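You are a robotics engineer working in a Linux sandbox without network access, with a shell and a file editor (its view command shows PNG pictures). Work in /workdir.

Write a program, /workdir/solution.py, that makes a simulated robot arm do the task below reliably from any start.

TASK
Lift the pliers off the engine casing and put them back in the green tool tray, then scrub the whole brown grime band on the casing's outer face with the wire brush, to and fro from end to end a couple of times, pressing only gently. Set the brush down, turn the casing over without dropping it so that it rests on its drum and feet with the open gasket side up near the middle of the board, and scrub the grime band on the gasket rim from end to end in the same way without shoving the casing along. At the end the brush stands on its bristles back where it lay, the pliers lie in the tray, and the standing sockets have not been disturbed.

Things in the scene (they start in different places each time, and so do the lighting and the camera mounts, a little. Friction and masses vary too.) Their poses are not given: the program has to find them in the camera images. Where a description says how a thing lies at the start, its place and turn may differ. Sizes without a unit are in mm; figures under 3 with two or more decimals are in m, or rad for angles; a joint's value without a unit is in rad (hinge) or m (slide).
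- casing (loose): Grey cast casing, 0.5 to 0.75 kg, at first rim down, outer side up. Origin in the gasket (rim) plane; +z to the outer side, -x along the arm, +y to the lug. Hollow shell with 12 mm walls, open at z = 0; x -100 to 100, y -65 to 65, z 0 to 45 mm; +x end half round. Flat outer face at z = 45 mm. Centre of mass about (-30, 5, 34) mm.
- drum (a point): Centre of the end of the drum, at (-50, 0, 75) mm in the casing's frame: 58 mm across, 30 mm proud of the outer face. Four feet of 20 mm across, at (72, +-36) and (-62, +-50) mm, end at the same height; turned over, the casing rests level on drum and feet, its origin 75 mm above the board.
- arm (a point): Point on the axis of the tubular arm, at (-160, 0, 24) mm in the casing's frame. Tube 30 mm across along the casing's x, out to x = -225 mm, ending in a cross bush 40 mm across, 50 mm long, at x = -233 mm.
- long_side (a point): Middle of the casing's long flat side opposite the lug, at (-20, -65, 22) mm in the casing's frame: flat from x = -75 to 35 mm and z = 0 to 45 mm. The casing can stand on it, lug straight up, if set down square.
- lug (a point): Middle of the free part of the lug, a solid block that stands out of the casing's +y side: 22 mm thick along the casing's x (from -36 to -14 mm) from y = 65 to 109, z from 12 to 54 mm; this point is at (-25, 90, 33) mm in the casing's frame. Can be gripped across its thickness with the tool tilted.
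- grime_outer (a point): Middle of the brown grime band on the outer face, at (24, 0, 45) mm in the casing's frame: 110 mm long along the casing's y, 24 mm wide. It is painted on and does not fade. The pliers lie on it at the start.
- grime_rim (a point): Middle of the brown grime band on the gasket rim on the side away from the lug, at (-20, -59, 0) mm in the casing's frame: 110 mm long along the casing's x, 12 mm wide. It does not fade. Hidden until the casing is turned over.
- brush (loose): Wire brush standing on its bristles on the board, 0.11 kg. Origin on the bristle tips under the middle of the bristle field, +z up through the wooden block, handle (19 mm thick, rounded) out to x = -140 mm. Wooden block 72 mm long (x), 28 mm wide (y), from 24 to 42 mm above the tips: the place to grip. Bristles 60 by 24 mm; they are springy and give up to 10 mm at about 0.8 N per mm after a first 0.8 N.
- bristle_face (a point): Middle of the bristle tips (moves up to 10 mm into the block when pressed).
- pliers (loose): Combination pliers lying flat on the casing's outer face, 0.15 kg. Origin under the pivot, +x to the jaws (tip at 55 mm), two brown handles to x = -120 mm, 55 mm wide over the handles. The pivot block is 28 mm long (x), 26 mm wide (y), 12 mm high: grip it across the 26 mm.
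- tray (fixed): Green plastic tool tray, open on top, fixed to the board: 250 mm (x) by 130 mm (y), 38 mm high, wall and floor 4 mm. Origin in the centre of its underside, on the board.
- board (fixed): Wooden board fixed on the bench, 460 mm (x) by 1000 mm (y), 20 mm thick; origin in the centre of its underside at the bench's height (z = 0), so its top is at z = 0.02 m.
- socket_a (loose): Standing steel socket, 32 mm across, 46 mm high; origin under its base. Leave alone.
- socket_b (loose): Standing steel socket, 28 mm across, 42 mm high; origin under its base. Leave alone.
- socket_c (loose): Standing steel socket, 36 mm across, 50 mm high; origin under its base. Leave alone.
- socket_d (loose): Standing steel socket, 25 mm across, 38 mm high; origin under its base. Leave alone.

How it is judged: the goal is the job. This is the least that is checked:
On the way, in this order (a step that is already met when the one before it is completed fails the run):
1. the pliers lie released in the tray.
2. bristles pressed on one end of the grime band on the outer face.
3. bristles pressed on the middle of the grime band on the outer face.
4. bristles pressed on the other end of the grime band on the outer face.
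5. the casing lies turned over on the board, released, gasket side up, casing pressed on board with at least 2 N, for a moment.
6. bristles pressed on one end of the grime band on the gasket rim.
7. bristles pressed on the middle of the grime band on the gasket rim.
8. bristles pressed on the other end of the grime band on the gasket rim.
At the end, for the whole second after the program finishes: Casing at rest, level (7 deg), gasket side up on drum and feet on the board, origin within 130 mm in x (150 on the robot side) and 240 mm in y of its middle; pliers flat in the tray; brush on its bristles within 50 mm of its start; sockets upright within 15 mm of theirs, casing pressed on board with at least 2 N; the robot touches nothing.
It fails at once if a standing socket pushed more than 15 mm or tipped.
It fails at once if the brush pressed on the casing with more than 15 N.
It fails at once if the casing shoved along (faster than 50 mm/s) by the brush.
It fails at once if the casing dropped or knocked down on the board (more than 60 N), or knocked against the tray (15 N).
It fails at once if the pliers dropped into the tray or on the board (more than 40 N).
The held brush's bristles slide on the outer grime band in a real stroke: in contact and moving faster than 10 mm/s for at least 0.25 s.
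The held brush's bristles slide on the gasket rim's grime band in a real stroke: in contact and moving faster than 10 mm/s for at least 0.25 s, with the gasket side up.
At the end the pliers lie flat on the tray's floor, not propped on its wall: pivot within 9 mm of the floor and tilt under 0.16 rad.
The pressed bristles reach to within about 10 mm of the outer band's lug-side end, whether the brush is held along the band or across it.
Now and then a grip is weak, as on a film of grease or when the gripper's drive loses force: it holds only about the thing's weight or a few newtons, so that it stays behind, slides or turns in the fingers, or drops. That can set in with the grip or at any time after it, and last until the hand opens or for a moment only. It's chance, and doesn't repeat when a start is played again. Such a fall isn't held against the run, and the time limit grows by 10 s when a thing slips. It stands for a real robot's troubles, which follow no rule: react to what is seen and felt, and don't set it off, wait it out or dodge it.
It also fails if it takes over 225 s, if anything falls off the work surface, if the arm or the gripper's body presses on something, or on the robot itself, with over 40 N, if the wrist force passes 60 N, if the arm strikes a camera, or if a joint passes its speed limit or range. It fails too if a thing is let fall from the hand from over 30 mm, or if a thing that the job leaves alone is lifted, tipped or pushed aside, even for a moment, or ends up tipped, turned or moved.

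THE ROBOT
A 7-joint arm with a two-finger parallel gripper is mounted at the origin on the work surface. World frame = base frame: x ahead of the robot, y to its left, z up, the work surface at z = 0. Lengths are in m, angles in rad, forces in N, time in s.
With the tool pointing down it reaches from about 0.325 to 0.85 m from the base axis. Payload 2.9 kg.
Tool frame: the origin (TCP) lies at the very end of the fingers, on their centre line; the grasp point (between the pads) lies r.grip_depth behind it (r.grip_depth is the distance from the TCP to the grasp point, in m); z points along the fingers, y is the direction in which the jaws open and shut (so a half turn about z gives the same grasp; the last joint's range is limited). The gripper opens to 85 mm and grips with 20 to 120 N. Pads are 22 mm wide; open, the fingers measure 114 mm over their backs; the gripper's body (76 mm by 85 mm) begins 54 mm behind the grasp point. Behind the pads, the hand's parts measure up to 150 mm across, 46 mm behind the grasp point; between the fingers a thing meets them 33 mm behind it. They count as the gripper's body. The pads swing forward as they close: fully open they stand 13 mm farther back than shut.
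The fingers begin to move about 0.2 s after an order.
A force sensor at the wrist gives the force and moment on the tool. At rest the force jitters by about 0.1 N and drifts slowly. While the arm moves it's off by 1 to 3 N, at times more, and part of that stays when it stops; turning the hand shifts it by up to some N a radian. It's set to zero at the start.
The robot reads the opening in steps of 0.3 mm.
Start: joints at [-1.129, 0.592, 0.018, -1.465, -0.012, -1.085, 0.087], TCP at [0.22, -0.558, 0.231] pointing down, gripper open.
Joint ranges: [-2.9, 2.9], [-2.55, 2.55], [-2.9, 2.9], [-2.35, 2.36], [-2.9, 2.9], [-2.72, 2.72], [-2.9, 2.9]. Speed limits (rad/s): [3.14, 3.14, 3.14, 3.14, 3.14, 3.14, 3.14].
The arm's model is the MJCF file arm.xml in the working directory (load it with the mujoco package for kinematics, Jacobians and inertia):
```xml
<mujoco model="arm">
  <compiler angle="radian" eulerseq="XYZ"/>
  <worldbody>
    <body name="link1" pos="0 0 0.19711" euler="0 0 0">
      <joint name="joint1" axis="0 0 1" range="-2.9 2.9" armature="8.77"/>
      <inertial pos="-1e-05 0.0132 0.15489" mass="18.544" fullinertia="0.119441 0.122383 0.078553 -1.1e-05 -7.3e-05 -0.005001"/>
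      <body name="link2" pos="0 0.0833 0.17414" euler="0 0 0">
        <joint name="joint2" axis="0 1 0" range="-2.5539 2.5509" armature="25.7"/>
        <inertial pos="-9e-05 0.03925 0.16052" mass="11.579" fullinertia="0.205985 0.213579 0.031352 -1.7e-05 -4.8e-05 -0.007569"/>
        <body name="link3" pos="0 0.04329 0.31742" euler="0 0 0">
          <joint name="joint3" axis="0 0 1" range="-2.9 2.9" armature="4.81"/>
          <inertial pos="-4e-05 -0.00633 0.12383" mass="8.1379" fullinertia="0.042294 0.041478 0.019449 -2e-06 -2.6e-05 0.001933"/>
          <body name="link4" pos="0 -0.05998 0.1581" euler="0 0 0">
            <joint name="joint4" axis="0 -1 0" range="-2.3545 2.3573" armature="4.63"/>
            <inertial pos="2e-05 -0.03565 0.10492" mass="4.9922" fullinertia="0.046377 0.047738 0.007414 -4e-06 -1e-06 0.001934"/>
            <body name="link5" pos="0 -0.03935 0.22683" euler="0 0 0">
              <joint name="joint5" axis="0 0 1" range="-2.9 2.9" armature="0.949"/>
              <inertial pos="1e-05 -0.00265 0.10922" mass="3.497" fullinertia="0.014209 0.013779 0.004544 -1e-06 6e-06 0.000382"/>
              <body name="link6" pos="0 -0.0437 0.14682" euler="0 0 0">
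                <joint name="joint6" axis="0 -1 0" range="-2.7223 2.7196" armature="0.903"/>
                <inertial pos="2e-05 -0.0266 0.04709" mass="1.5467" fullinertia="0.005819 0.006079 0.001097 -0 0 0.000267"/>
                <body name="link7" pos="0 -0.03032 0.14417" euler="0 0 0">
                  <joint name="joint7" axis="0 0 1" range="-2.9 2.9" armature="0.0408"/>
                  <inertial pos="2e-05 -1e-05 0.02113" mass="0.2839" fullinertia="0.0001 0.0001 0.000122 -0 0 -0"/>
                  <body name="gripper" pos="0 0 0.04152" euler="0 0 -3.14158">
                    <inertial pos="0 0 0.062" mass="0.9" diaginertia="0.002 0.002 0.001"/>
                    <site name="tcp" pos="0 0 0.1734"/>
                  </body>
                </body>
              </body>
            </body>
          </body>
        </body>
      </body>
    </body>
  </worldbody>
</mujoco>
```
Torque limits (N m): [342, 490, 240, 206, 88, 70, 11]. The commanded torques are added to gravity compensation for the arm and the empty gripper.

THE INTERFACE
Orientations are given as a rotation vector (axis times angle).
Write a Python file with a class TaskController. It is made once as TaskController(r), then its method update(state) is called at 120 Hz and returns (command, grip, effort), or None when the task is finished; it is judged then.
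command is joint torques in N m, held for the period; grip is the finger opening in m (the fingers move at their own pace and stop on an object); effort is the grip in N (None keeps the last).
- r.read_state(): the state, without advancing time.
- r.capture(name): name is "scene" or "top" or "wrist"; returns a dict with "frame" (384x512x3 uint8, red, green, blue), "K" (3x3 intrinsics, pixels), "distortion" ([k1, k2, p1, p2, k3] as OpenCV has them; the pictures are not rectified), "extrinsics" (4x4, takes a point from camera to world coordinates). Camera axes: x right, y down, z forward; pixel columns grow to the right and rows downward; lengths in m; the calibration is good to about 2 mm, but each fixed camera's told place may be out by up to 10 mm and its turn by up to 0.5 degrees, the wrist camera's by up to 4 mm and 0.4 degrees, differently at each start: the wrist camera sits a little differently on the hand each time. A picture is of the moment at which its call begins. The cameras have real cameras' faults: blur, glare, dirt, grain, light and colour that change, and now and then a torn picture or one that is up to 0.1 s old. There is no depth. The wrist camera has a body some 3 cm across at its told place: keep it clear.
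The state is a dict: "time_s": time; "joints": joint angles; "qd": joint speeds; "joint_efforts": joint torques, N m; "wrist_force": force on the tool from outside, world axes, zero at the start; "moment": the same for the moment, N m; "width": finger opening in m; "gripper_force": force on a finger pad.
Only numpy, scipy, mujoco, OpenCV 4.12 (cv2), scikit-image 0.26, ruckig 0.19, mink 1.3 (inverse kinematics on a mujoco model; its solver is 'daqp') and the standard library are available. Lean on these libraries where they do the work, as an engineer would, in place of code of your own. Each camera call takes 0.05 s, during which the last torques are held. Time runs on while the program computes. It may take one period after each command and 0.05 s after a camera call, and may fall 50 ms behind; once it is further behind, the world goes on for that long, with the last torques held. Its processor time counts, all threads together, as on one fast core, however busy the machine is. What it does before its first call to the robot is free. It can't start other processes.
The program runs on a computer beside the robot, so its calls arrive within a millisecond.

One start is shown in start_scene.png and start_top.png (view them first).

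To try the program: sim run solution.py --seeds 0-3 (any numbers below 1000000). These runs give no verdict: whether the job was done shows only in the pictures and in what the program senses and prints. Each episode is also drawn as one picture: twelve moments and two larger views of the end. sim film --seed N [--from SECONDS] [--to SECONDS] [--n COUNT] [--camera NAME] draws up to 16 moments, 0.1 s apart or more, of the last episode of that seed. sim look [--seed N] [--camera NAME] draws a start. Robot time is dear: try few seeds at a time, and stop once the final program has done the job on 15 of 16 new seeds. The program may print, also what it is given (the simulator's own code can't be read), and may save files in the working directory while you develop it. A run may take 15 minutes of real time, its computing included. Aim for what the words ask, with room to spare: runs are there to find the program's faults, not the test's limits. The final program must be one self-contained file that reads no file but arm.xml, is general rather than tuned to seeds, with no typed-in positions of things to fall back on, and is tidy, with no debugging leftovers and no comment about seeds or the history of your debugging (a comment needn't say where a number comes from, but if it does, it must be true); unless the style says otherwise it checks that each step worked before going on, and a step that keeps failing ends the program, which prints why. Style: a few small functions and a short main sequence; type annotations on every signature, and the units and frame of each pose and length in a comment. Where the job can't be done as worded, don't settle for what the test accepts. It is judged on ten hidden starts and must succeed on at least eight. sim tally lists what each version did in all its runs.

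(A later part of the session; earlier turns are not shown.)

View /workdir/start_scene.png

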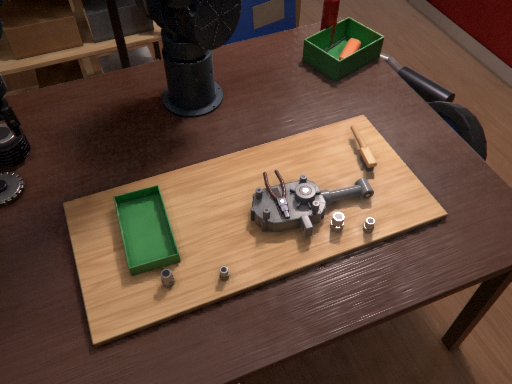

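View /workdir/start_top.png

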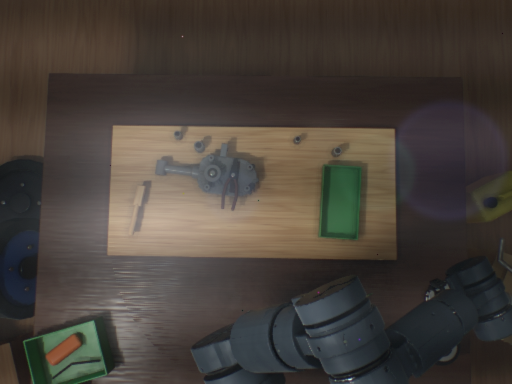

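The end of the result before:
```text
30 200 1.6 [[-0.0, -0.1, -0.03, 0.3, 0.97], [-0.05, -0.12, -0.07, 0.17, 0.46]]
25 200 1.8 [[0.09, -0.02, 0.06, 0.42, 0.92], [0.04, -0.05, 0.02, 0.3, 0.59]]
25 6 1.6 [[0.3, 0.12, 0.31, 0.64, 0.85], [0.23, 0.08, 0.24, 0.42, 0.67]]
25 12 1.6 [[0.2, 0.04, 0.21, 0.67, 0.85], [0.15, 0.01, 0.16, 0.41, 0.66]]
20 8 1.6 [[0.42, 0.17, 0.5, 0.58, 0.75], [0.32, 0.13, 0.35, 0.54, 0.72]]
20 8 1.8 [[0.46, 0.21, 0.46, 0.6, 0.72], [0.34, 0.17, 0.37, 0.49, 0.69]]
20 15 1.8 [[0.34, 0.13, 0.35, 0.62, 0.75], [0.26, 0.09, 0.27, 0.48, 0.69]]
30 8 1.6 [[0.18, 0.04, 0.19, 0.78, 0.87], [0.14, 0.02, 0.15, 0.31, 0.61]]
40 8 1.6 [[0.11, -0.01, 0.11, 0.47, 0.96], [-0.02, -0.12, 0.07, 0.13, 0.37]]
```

```bash
cd /workdir; cp data/v12.pkl data/model12.pkl; python - <<'E'
s=open('src/30_arm.py').read()
s=s.replace("[30.0, 30, 35, 35, 42, 42, 50]","[18.0, 20, 25, 26, 40, 40, 50]")
s=s.replace("""        self.parked = False
        self.opening""","""        self.motors = self.joints.copy()  # rad
        self.parked = False
        self.opening""")
s=s.replace("""        self.state = state
        self.wrenches.append""","""        # The joints are springy: feeding back the quick part of the link angles would make them ring,
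        # so that part comes from the motors' speeds.
        self.motors += DT * (state["qd"] + self.state["qd"]) / 2
        self.motors += (1 if self.parked else 6 * DT) * (state["joints"] - self.motors)
        self.state = state
        self.wrenches.append""")
s=s.replace('self.joints - self.state["joints"], np.sqrt','self.joints - self.motors, np.sqrt').replace("1.6 * root","1.8 * root").replace("6 * DT * spring","4 * DT * spring")
open('src/30_arm.py','w').write(s)
s=open('dev/p3_tail.py').read()
s=s.replace("P=[[.55,-.25,.33,-1.57,0,0],[.56,0,.40,0,0,0],[.55,.25,.33,1.57,0,0]]","P=[[.56,-.30,.5,0,0,0],[.56,-.02,.5,0,0,0],[.56,.26,.5,0,0,0]]").replace("if seed==12:","if 0:")
open('dev/p3_tail.py','w').write(s)
E
cat src/00_head.py src/30_arm.py dev/p3_tail.py > dev/probe3.py; sim run dev/probe3.py --seeds 0,1,2,3,4,8,9,11,13 | grep -v drawn; python dev/an3.py 1; python - <<'E'
import pickle,numpy as np,cv2
r=[]
for s in (0,1,2,3,4,8,9,11,13):
    log,pics=pickle.load(open(f'/workdir/data/v{s}.pkl','rb'))
    r.append(pics[2+s%3][1][0]['frame'][...,::-1])
cv2.imwrite('/workdir/pics/w0.png',np.vstack([np.hstack(r[i:i+3]) for i in (0,3,6)]))
E
```

View /workdir/pics/pl0.png

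View /workdir/pics/w0.png

```text
seed 0: ran (7.08 s)
  peaks (forces smoothed over 0.04 s; joint_speed as a share of its limit): {'wrist_N': 1.29, 'joint_speed': 0.35}
  printed:
    [23.56775426 43.98940709 15.7985507  17.50509501  5.55654904  7.03846304
      0.79545676]
seed 1: ran (15.92 s)
  peaks (forces smoothed over 0.04 s; joint_speed as a share of its limit): {'wrist_N': 1.29, 'joint_speed': 0.35}
  printed:
    [23.10150036 43.9452024  15.80728524 16.59135659  5.55684752  6.94350604
      0.8115992 ]
seed 2: ran (7.08 s)
  peaks (forces smoothed over 0.04 s; joint_speed as a share of its limit): {'wrist_N': 1.28, 'joint_speed': 0.35}
  printed:
    [23.57164292 43.98341567 15.80299736 17.4947301   5.55270739  7.04006096
      0.79524801]
seed 3: ran (7.08 s)
  peaks (forces smoothed over 0.04 s; joint_speed as a share of its limit): {'wrist_N': 1.27, 'joint_speed': 0.35}
  printed:
    [23.54460605 44.01848108 15.81056785 17.4890929   5.55894921  7.02511409
      0.79539599]
seed 4: ran (7.08 s)
  peaks (forces smoothed over 0.04 s; joint_speed as a share of its limit): {'wrist_N': 1.28, 'joint_speed': 0.35}
  printed:
    [23.56651059 43.99214612 15.80137146 17.48324538  5.55635299  7.03269099
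      0.79581613]
seed 8: ran (7.08 s)
  peaks (forces smoothed over 0.04 s; joint_speed as a share of its limit): {'wrist_N': 1.29, 'joint_speed': 0.35}
  printed:
    [23.5488454  44.06030951 15.81344178 17.51143604  5.55703635  7.02476267
      0.79554778]
seed 9: ran (7.08 s)
  peaks (forces smoothed over 0.04 s; joint_speed as a share of its limit): {'wrist_N': 1.29, 'joint_speed': 0.35}
  printed:
    [23.56774072 44.0904583  15.80028054 17.51562481  5.55382989  7.02656125
      0.79539401]
seed 11: ran (7.08 s)
  peaks (forces smoothed over 0.04 s; joint_speed as a share of its limit): {'wrist_N': 1.3, 'joint_speed': 0.35}
  printed:
    [23.54854815 43.95553691 15.81296087 17.51130599  5.55714273  7.03210377
      0.7955109 ]
seed 13: ran (7.08 s)
  peaks (forces smoothed over 0.04 s; joint_speed as a share of its limit): {'wrist_N': 1.29, 'joint_speed': 0.35}
  printed:
    [23.55793265 43.95915335 15.80336739 17.51365332  5.55824612  7.03195749
      0.79535892]
9 run
```

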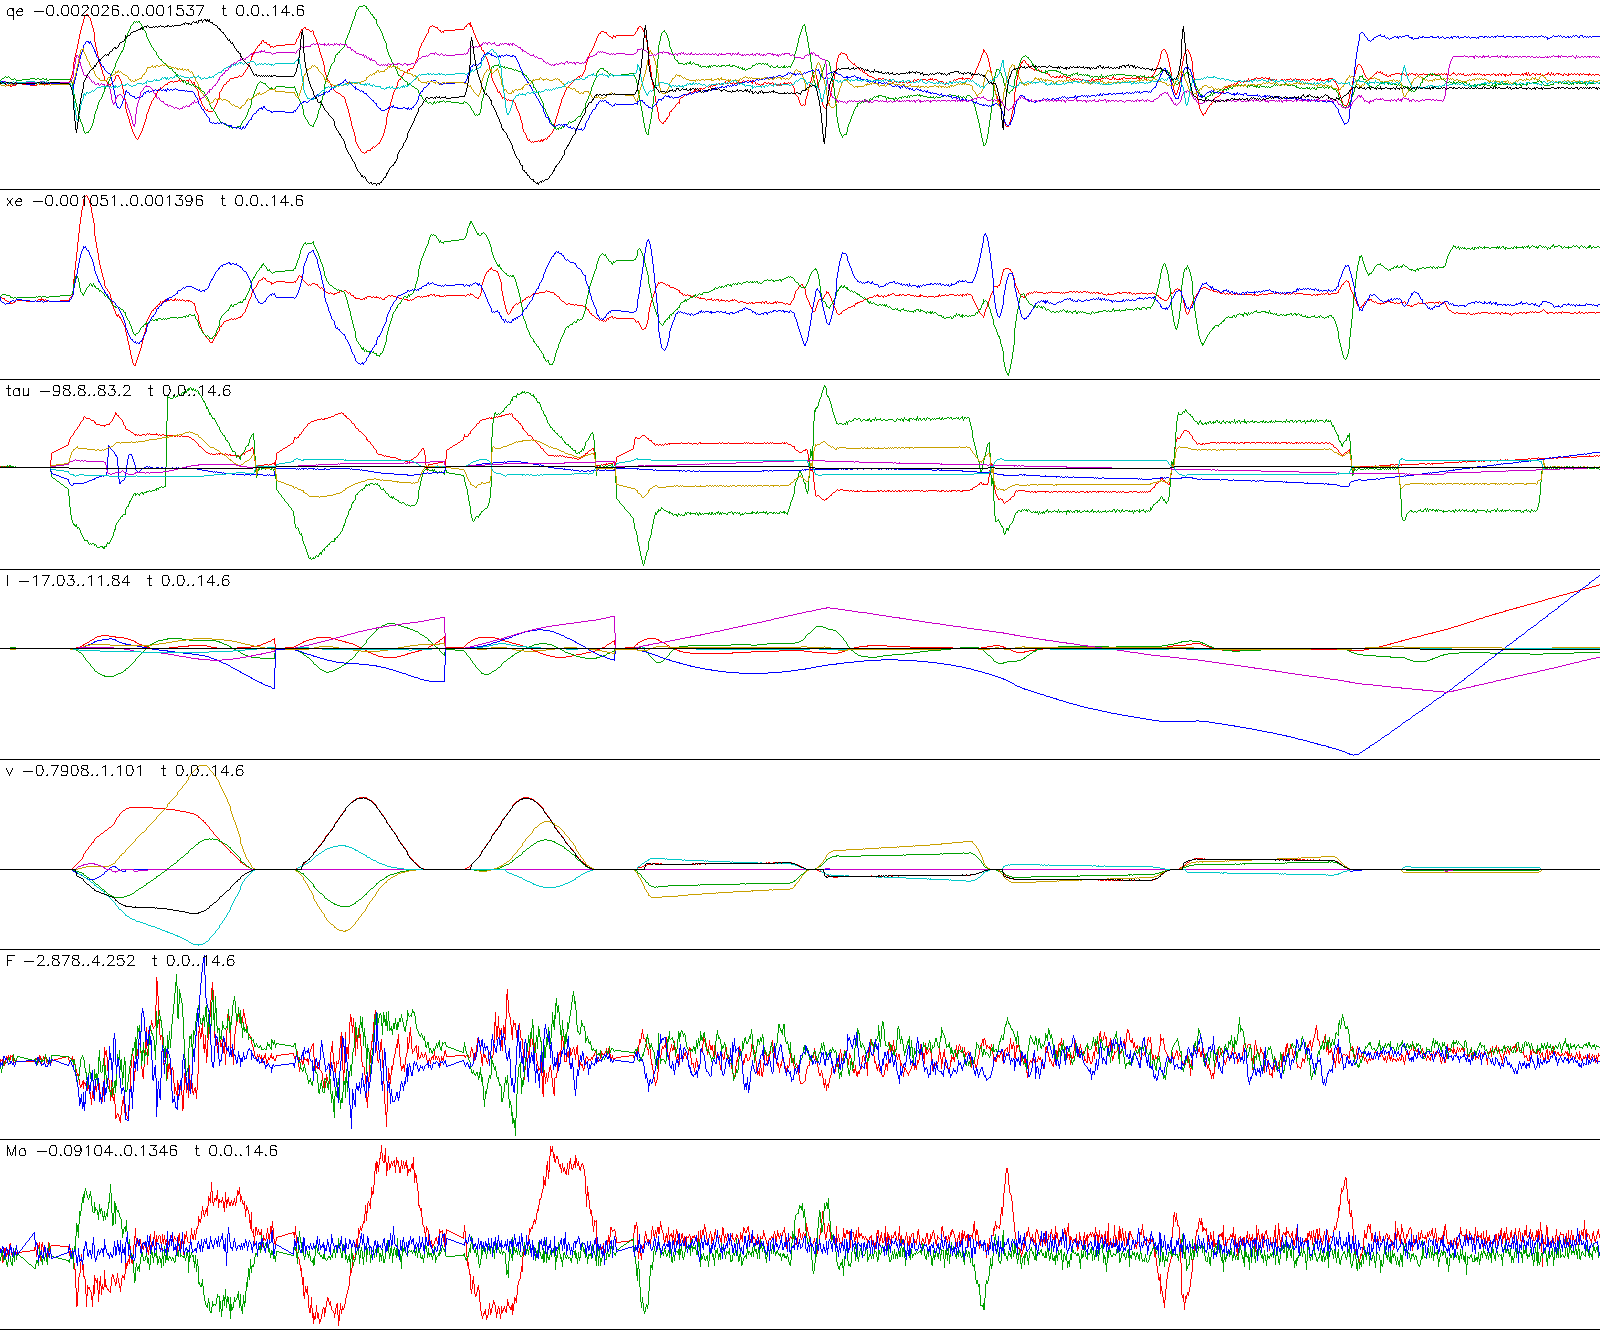

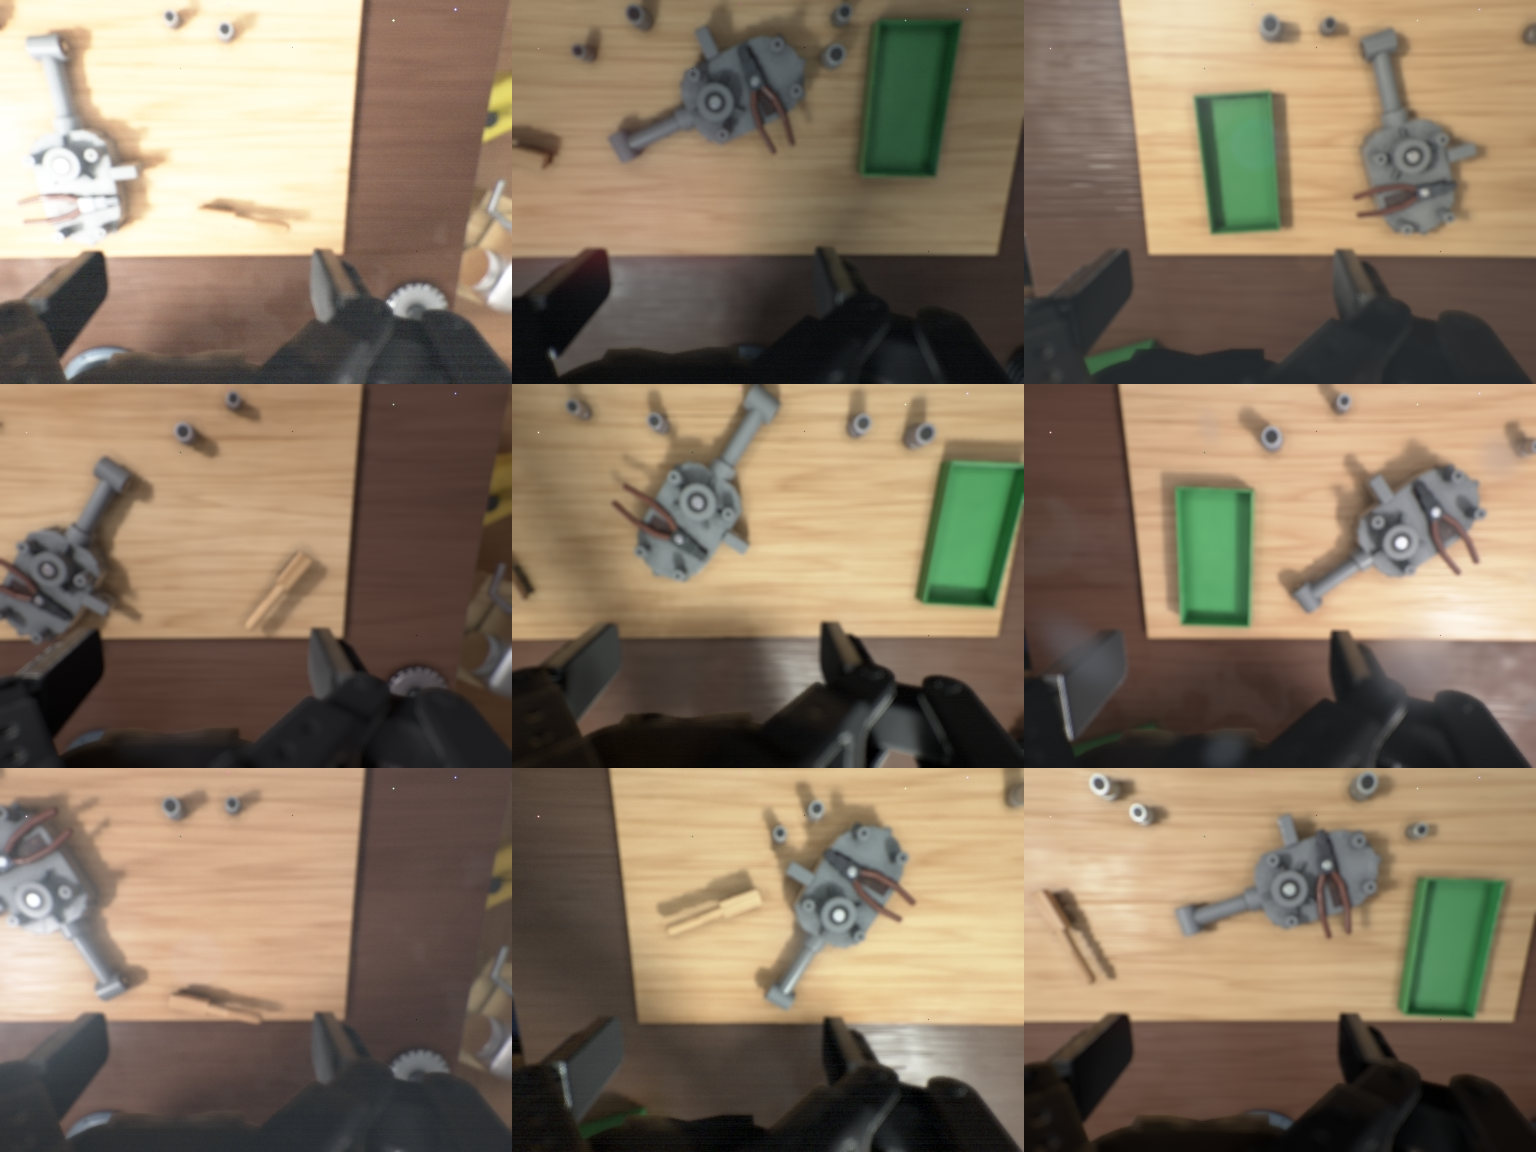

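```bash
cd /workdir; cat > src/10_shapes.py <<'E'
# ---------------------------------------------------------------- shapes
# Shapes are written in mm in the thing's own frame; Shape converts them to m.

def box(x: Sequence[float], y: Sequence[float], z: Sequence[float]) -> Array:
    return np.array(list(product(x, y, z)), float)


def prism(corners: Sequence[Sequence[float]], z: Sequence[float]) -> Array:
    """Upright prism, mirrored in y."""
    return np.array([(x, side * y, level) for (x, y), side, level in product(corners, (1, -1), z)], float)


def rod(start: Sequence[float], end: Sequence[float], radius: float) -> Array:
    across = np.linalg.svd(np.subtract([end], [start]))[2][1:]
    angles = np.linspace(0, 2 * np.pi, 16, endpoint=False)
    ring = radius * np.c_[np.cos(angles), np.sin(angles)] @ across
    return np.r_[ring + start, ring + end]


class Shape:
    """A thing as convex parts, each with the shade that tells it from what is around it."""

    def __init__(self, name: str, **parts: list[Array]) -> None:
        self.name = name
        self.shades = np.array([shade for shade in parts for _ in parts[shade]])
        self.parts = [corners / 1000 for shade in parts for corners in parts[shade]]
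        self.corners = np.concatenate(self.parts)
        faces = [np.unique(ConvexHull(part).equations.round(5), axis=0) for part in self.parts]
        self.faces = np.concatenate(faces).astype(np.float32)
        self.first_faces = np.cumsum([0] + [len(group) for group in faces[:-1]])

    def spans(self, eye: Array, points: Array) -> tuple[Array, Array]:
        """Where rays from eye (0) through points (1) enter and leave each part, in the thing's frame."""
        slope = (points - eye).astype(np.float32) @ self.faces[:, :3].T + np.float32(1e-9)
        at = -(self.faces @ np.r_[eye, 1] + 3e-4).astype(np.float32) / slope
        enter = np.maximum.reduceat(np.where(slope < 0, at, -9), self.first_faces, axis=1)
        leave = np.minimum.reduceat(np.where(slope > 0, at, 9), self.first_faces, axis=1)
        return enter, leave

    def resting(self, roll: float = 0, floor: float = BOARD_Z) -> Frame:
        """The thing rolled about its x axis and lying at the world height `floor`, above the origin."""
        return frame((0, 0, floor - apply(frame(roll=roll), self.corners)[:, 2].min()), roll=roll)


FEET = [(72, 36), (72, -36), (-62, 50), (-62, -50)]
ROUND_END = [(35 + 65 * np.cos(a), 65 * np.sin(a)) for a in np.linspace(0, np.pi / 2, 5)]
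BOARD = Shape("board", bright=[box((-230, 230), (-500, 500), (19, 20))])
TRAY = Shape("tray", green=[box((-125, 125), (-65, 65), (0, 38))])
SOCKET = Shape("socket", grey=[rod((0, 0, 0), (0, 0, 45), 15.5)])
CASING = Shape(
    "casing",
    grey=[prism([*ROUND_END, (-75, 65), (-100, 40)], (0, 45)), box((-36, -14), (60, 109), (12, 54)),
          rod((-50, 0, 45), (-50, 0, 75), 29), rod((-100, 0, 24), (-225, 0, 24), 15),
          rod((-100, 0, 24), (-120, 0, 24), 20), rod((-233, -25, 24), (-233, 25, 24), 20),
          *[rod((x, y, 45), (x, y, 75), 10) for x, y in FEET]],
    dark=[rod((-50, 0, 74.9), (-50, 0, 75.1), 17), *[rod((x, y, 74.9), (x, y, 75.1), 4.5) for x, y in FEET]],
    bright=[rod((-50, 0, 74.9), (-50, 0, 75.1), 9)])
PLIERS_HANDLE = [(-17, 8), (-40, 19), (-70, 23), (-116, 16)]
PLIERS = Shape(
    "pliers",
    red=[rod((x0, side * y0, 6), (x1, side * y1, 6), 5.5)
         for ((x0, y0), (x1, y1)), side in product(pairwise(PLIERS_HANDLE), (1, -1))],
    dark=[prism([(-14, 13), (14, 13), (55, 7)], (0, 12))],
    bright=[rod((0, 0, 12), (0, 0, 13), 7)])
BRUSH = Shape(
    "brush",
    wood=[box((-36, 36), (-14, 14), (24, 42)), rod((-36, 0, 33), (-139, 0, 33), 9.5)],
    dark=[box((-30, 30), (-12, 12), (0, 24))])


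E
cat > src/20_vision.py <<'E'
# ---------------------------------------------------------------- vision

CELL = 0.004  # m, cell of the top-down search map
MAP_X, MAP_Y = np.arange(0.2, 0.9, CELL), np.arange(-0.64, 0.64, CELL)  # m, the arm's workspace
CAMERA_DOUBT = {"wrist": (0.0025, 0.004), "top": (0.006, 0.005), "scene": (0.006, 0.005)}  # m, rad
CLEAR_ROWS = 232  # rows of a wrist picture that the fingers never cover
FLAT = np.array([1.0, 1, 0, 0, 0, 1])  # freedoms (world x, y, z and turns about them) of a thing at rest
FREE = np.ones(6)


def nudge(change: Array) -> Frame:
    """Frame from a shift (m) and a rotation vector (rad)."""
    out = np.eye(4)
    out[:3, :3], out[:3, 3] = cv2.Rodrigues(change[3:])[0], change[:3]
    return out


def sample(image: Array, pixels: Array) -> Array:
    return cv2.remap(image, pixels.astype(np.float32), None, cv2.INTER_LINEAR, borderMode=cv2.BORDER_REPLICATE)


def edge_field(image: Array, floor: float) -> Array:
    """Edge direction as (cos, sin) of twice its angle, fading out for gradients below `floor`."""
    du, dv = (cv2.Sobel(image, cv2.CV_32F, *order) / 8 for order in ((1, 0), (0, 1)))
    return np.dstack([du * du - dv * dv, 2 * du * dv]) / (du * du + dv * dv + floor**2)[..., None]


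class View:
    """The median of a few pictures from one camera, undistorted and split into shades."""

    def __init__(self, camera: str, shots: list[dict], mounts: dict[str, Frame]) -> None:
        self.camera, self.mounts = camera, mounts  # mounts: each camera's true frame in its told frame
        self.K = shots[0]["K"]
        self.told = np.median([shot["extrinsics"] for shot in shots], axis=0)
        a, b, c = (shot["frame"] for shot in shots)
        median = np.maximum(np.minimum(a, b), np.minimum(np.maximum(a, b), c)).astype(np.float32)
        grid = cv2.initUndistortRectifyMap(self.K, shots[0]["distortion"], None, self.K, a.shape[1::-1], cv2.CV_32FC2)
        self.image = cv2.GaussianBlur(sample(median, grid[0]), (0, 0), 1.0 if camera == "wrist" else 0.5)
        if camera == "wrist":
            self.image = self.image[:CLEAR_ROWS]
        self.log = np.log(self.image + 20)
        red, green, blue = cv2.split(self.log)
        light, warmth = (red + green + blue) / 3, red - blue
        wood = max(float(np.percentile(warmth[::4, ::4], 80)), 0.15)
        greenness = np.clip((green - np.maximum(red, blue)) / 0.15 - 0.3, 0, 1)
        self.shades = {
            "bright": 1.5 * light, "dark": -1.5 * light, "wood": np.zeros_like(light), "green": greenness,
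            "grey": np.clip(1.3 - 1.5 * warmth / wood, 0, 1) * (1 - greenness) * (self.image[..., 2] < 235),
            "red": np.clip((red - green - 1.2 * np.maximum(green - blue, 0)) / 0.25, 0, 1)}

    def eye(self) -> Frame:
        return self.told @ self.mounts[self.camera]

    def project(self, points: Array) -> Array:
        eye = self.eye()
        rays = (points - eye[:3, 3]) @ (eye[:3, :3] @ self.K.T)
        return rays[..., :2] / np.maximum(rays[..., 2:], 0.01)

    def sees(self, pixels: Array) -> Array:
        return ((pixels > 3) & (pixels < np.array(self.image.shape[1::-1]) - 4)).all(axis=-1)


def outline(shape: Shape, where: Frame, view: View) -> tuple[Array, Array, Array]:
    """Visible points of the parts' outlines (world, m), their outward image normals and their shades."""
    eye = apply(np.linalg.inv(where), view.eye()[:3, 3])
    points, normals, shades = [], [], []
    for part, shade in zip(shape.parts, shape.shades):
        pixels = view.project(apply(where, part))
        hull = cv2.convexHull(pixels.astype(np.float32), returnPoints=False).ravel()
        ahead = np.append(hull[1:], hull[0])
        sides = pixels[ahead] - pixels[hull]
        lengths = np.hypot(*sides.T) + 1e-9
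        ends = np.cumsum(lengths)
        marks = np.arange(1.0, ends[-1], max(4.0, ends[-1] / 150))
        side = np.searchsorted(ends, marks)
        back = ((ends[side] - marks) / lengths[side])[:, None]
        points.append(part[hull[side]] * back + part[ahead[side]] * (1 - back))
        normals.append(sides[side, ::-1] * (1, -1) / lengths[side, None])
        shades.append(np.full(len(side), shade))
    points, normals, shades = map(np.concatenate, (points, normals, shades))
    enter, leave = shape.spans(eye, points)
    hidden = (enter < leave) & ((enter < 1) | (shades[:, None] == shape.shades))
    points = apply(where, points)
    keep = ~hidden.any(axis=1) & view.sees(view.project(points))
    return points[keep], normals[keep], shades[keep]


REACH = 24  # px searched on each side of an outline
OFFSETS = np.arange(-REACH, REACH + 1.0)


def edge_profiles(view: View, points: Array, normals: Array, shades: Array) -> Array:
    """How much the picture looks like the outline (0 to 1), at OFFSETS along each normal."""
    pixels = view.project(points)[:, None] + OFFSETS[:, None] * normals[:, None]
    along = 1.5 * (normals[:, ::-1] * (1, -1))[:, None]
    left, right = sample(view.log, pixels - along), sample(view.log, pixels + along)
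    across = np.linalg.norm(np.gradient(left + right, axis=1), axis=2) / 2
    strength = np.maximum(across - np.linalg.norm(left - right, axis=2) / 3, 0)
    profiles = strength / (strength + 0.04)
    for shade in set(shades) - {"wood"}:
        fall = -np.gradient(sample(view.shades[shade], pixels[shades == shade]), axis=1)
        fall = np.maximum(cv2.blur(fall, (3, 1)), 0)
        profiles[shades == shade] *= 0.15 + 0.85 * fall / (fall + 0.04)
    return profiles


def pixel_rates(view: View, points: Array, normals: Array, centre: Array) -> tuple[Array, Array]:
    """Pixels moved along the normals per nudge of the thing (about its centre) and of the camera."""
    eye = view.eye()
    local = (points - eye[:3, 3]) @ eye[:3, :3]
    pull = np.c_[normals, -(normals * local[:, :2]).sum(axis=1) / local[:, 2]] * view.K[0, 0] / local[:, 2:]
    world = pull @ eye[:3, :3].T
    return np.c_[world, np.cross(points - centre, world)], -np.c_[pull, np.cross(local, pull)]


def read_profiles(profiles: Array, shifts: Array) -> Array:
    index = np.clip(np.rint(shifts).astype(int) + REACH, 0, 2 * REACH)
    return profiles[np.arange(len(profiles)), index]


def align(profiles: Array, rates: Array, start: Array) -> Array:
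    """Robust least squares that brings the outline points onto the nearest good edges."""
    change = start
    for width in (3.0, 2.5, 2.0, 2.0, 1.5, 1.5):
        miss = OFFSETS - (rates @ change)[:, None]
        belief = profiles**4 * np.exp(-0.5 * (miss / width) ** 2)
        total = belief.sum(axis=1)
        weighted = rates.T * (total / (total + 0.05))
        target = (belief * miss).sum(axis=1) / (total + 1e-9)
        change = change + np.linalg.solve(weighted @ rates + 10 * np.eye(len(change)), 1.5 * weighted @ target)
    return change


class Sighting(NamedTuple):
    score: float  # mean edge likeness on the outline, 0 to 1
    where: Frame


def fit(shape: Shape, where: Frame, views: list[View], slack: float = 0.008,
        freedom: Array = FLAT, calibrate: bool = False, rounds: int = 3) -> Sighting:
    """Refine a frame that is good to about `slack` (m), and with `calibrate` the camera mounts too."""
    cameras = sorted({view.camera for view in views}) if calibrate else []
    middle = shape.corners.mean(axis=0)
    size = np.linalg.norm(shape.corners - middle, axis=1).max()
    scale = np.r_[freedom * np.repeat([slack, slack / size], 3), np.repeat([CAMERA_DOUBT[c] for c in cameras], 3)]
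    dice, score = np.random.default_rng(0), 0.0
    for attempt in range(rounds):
        centre, profiles, rates = apply(where, middle), [], []
        for view in views:
            points, normals, shades = outline(shape, where, view)
            if len(points):
                profiles.append(edge_profiles(view, points, normals, shades))
                thing, camera = pixel_rates(view, points, normals, centre)
                rates.append(np.hstack([thing, *[camera * (name == view.camera) for name in cameras]]) * scale)
        if not profiles:
            return Sighting(0.0, where)
        profiles, rates = np.concatenate(profiles), np.concatenate(rates)
        tries = np.zeros((600, len(scale)))
        tries[1:, :6] = dice.normal(size=(599, 6)) * 0.7 * 0.35**attempt
        change = tries[read_profiles(profiles, tries @ rates.T).sum(axis=1).argmax()]
        for index in range(len(cameras)):
            tries = np.tile(change, (200, 1))
            tries[1:, 6 * index + 6:6 * index + 12] = dice.normal(size=(199, 6)) * (attempt == 0)
            change = tries[read_profiles(profiles, tries @ rates.T).sum(axis=1).argmax()]
        change = align(profiles, rates, change)
        score = float(read_profiles(profiles, rates @ change).mean())
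        thing, *mounts = map(nudge, (change * scale).reshape(-1, 6))
        where = frame(centre) @ thing @ frame(-centre) @ where
        for name, mount in zip(cameras, mounts):
            views[0].mounts[name] = views[0].mounts[name] @ mount
    return Sighting(score, where)


def top_down(views: list[View], shade: str, height: float) -> Array:
    """Map of a shade (of the edges, for wood on wood) on a level plane, averaged over the views."""
    plane = np.stack(np.meshgrid(MAP_X, MAP_Y, [height], indexing="ij"), axis=-1)[:, :, 0]
    total, count = 0.0, 0.3
    for view in views:
        pixels = view.project(plane)
        seen = view.sees(pixels)[..., None]
        if shade == "wood":
            layer = edge_field(sample(view.shades["bright"], pixels), 0.05)
        else:
            layer = sample(view.shades[shade] - np.median(view.shades[shade][::8, ::8]), pixels)[..., None]
        total, count = total + layer * seen, count + seen
    return (total / count).astype(np.float32)


def template(shape: Shape, where: Frame) -> Array:
    """What the thing's main shade looks like in a top-down map, centred on the world's z axis."""
    parts = [apply(where, part)[:, 1::-1] / CELL
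             for part, shade in zip(shape.parts, shape.shades) if shade == shape.shades[0]]
    half = int(np.abs(np.concatenate(parts)).max()) + 7
    mask = np.zeros((2 * half + 1, 2 * half + 1), np.uint8)
    fine = cv2.resize(mask, None, fx=3, fy=3)
    for part in parts:
        cv2.fillConvexPoly(fine, cv2.convexHull(np.rint(3 * (part + half) + 1).astype(np.int32)), 255)
    mask = cv2.resize(fine, mask.shape, interpolation=cv2.INTER_AREA).astype(np.float32) / 255
    if shape.shades[0] == "wood":
        edges = edge_field(mask, 0.25)
        return edges / np.linalg.norm(edges, axis=2).sum()
    ring = cv2.dilate(mask, cv2.getStructuringElement(cv2.MORPH_ELLIPSE, (11, 11))) - mask
    return (mask / mask.sum() - ring / ring.sum())[..., None]


def candidates(shape: Shape, rest: Frame, views: list[View], turns: int = 48) -> Iterator[Frame]:
    """Likely frames, best first, of a thing that lies as in `rest` but anywhere and at any yaw."""
    height = apply(rest, shape.parts[0])[:, 2].mean()
    ground = top_down(views, shape.shades[0], height)
    yaws = np.linspace(0, 2 * np.pi, turns, endpoint=False)
    match = np.array([sum(cv2.filter2D(layer, -1, kernel, borderType=cv2.BORDER_CONSTANT) for layer, kernel
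                          in zip(cv2.split(ground), cv2.split(template(shape, frame(yaw=yaw) @ rest))))
                      for yaw in yaws])
    while True:
        turn, row, column = np.unravel_index(match.argmax(), match.shape)
        yield frame((MAP_X[row], MAP_Y[column], 0), yaws[turn]) @ rest
        match[np.abs(wrap(yaws - yaws[turn])) < 0.4, max(row - 6, 0):row + 7, max(column - 6, 0):column + 7] = -9


def search(shape: Shape, rests: list[Frame], views: list[View], count: int = 2) -> Sighting:
    """The best fit among the `count` likeliest places for each way in which the thing may lie."""
    guesses = [guess for rest in rests for guess in islice(candidates(shape, rest, views), count)]
    return max((fit(shape, guess, views, rounds=2) for guess in guesses), key=lambda found: found.score)


E
sed -i 's/from itertools import product/from itertools import islice, pairwise, product/; s/import cKDTree/import ConvexHull, cKDTree/' src/00_head.py
cat > dev/vz.py <<'E'
import os
os.environ['OPENBLAS_NUM_THREADS']='1'
import pickle,time,sys,glob
exec(''.join(open(f).read() for f in sorted(glob.glob('/workdir/src/*.py'))))
np.set_printoptions(precision=4,suppress=True,linewidth=170)
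def load(f):
    m={n:np.eye(4) for n in CAMERA_DOUBT};return [View(n,cs,m) for n,cs in pickle.load(open(f,'rb'))[1]]
def draw(v,items,k=2):
    im=cv2.resize(v.image.astype('u1')[...,::-1],None,fx=k,fy=k)
    for sh,w in items:
        for p in v.project(outline(sh,w,v)[0]): cv2.circle(im,tuple(np.rint((p+.5)*k-.5).astype(int).tolist()),1 if k>1 else 0,(255,0,255) if k>1 else (255,0,0),-1)
    return im
def grid(ims,n,fn):
    h=max(i.shape[0] for i in ims);w=max(i.shape[1] for i in ims);rows=[]
    for i in range(0,len(ims),n):
        r=ims[i:i+n];h=max(x.shape[0] for x in r);r=[np.pad(x,((0,h-x.shape[0]),(0,w-x.shape[1]),(0,0))) for x in r];r+=[r[0]*0]*(n-len(r));rows.append(np.hstack(r))
    cv2.imwrite(fn,np.vstack(rows))
def ps(w): return np.r_[w[:3,3]*1e3,np.degrees(Rotation.from_matrix(w[:3,:3]).as_euler('ZYX'))].round(1)
def rect(v,w,z,xr,yr,k=4,side=False):
    X,Y=np.meshgrid(np.arange(*xr,1/k),np.arange(yr[1],yr[0],-1/k));P=np.dstack([X,X*0+z,Y] if side else [X,Y,X*0+z])/1e3
    im=np.clip(sample(v.image,v.project(apply(w,P)))*1.4,0,255).astype('u1')[...,::-1].copy()
    im[(X%10==0)&(Y%2==0)|(Y%10==0)&(X%2==0)]=(0,255,255);im[(X%50==0)|(Y%50==0)]=(0,255,0);return im
E
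cat > dev/m1.py <<'E'
import vz
from vz import *
vz.CLEAR_ROWS=340
V=load('data/model12.pkl');t=time.time()
b=search(BOARD,[np.eye(4)],V[:5],1);print(b.score,ps(b.where),time.time()-t)
b=fit(BOARD,b.where,V[:5],calibrate=True);print(b.score,ps(b.where),time.time()-t)
c=search(CASING,[CASING.resting()],V[:5]);print(c.score,ps(c.where),time.time()-t)
c=fit(CASING,c.where,V[2:],calibrate=True,rounds=5);print(c.score,ps(c.where),time.time()-t,ps(V[0].mounts['wrist']))
p=search(PLIERS,[PLIERS.resting(floor=.065)],V[9:]);print(p.score,ps(p.where),time.time()-t)
r=search(BRUSH,[BRUSH.resting()],V[:5],4);print(r.score,ps(r.where),time.time()-t)
r=fit(BRUSH,r.where,V[5:9]);print(r.score,ps(r.where))
it=[(CASING,c.where),(PLIERS,p.where),(BRUSH,r.where),(BOARD,b.where)]
grid([draw(V[i],it) for i in (6,7,9,12,13,15)],2,'pics/m.png')
grid([rect(V[12],p.where,8,(-130,70),(-40,40)),rect(V[10],p.where,8,(-130,70),(-40,40)),rect(V[5],r.where,38,(-150,50),(-30,30)),rect(V[7],r.where,0,(-150,50),(-20,70),side=True),rect(V[9],c.where,35,(-270,-50),(-80,80)),rect(V[9],c.where,45,(-110,110),(-80,80))],2,'pics/w0.png')
E
python dev/m1.py
```

View /workdir/pics/m.png

View /workdir/pics/w0.png

```text
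0.4687654674053192 [562.4   3.8   0.    0.1   0.    0. ] 0.2964925765991211
0.7415697574615479 [560.1   4.    0.   -0.2   0.    0. ] 0.32208800315856934
0.3719938099384308 [ 547.7  -14.4   20.  -104.9    0.     0. ] 0.5341572761535645
0.3476656675338745 [ 547.6  -14.3   20.  -104.8    0.     0. ] 0.9100220203399658 [-0.4  1.7  4.  -0.   0.2  0.1]
0.3176806569099426 [542.7 -33.9  65.  -18.3   0.    0. ] 1.1565141677856445
0.565284013748169 [ 609.6 -438.7   20.    -2.1    0.     0. ] 1.412205696105957
0.0 [ 609.6 -438.7   20.    -2.1    0.     0. ]
```

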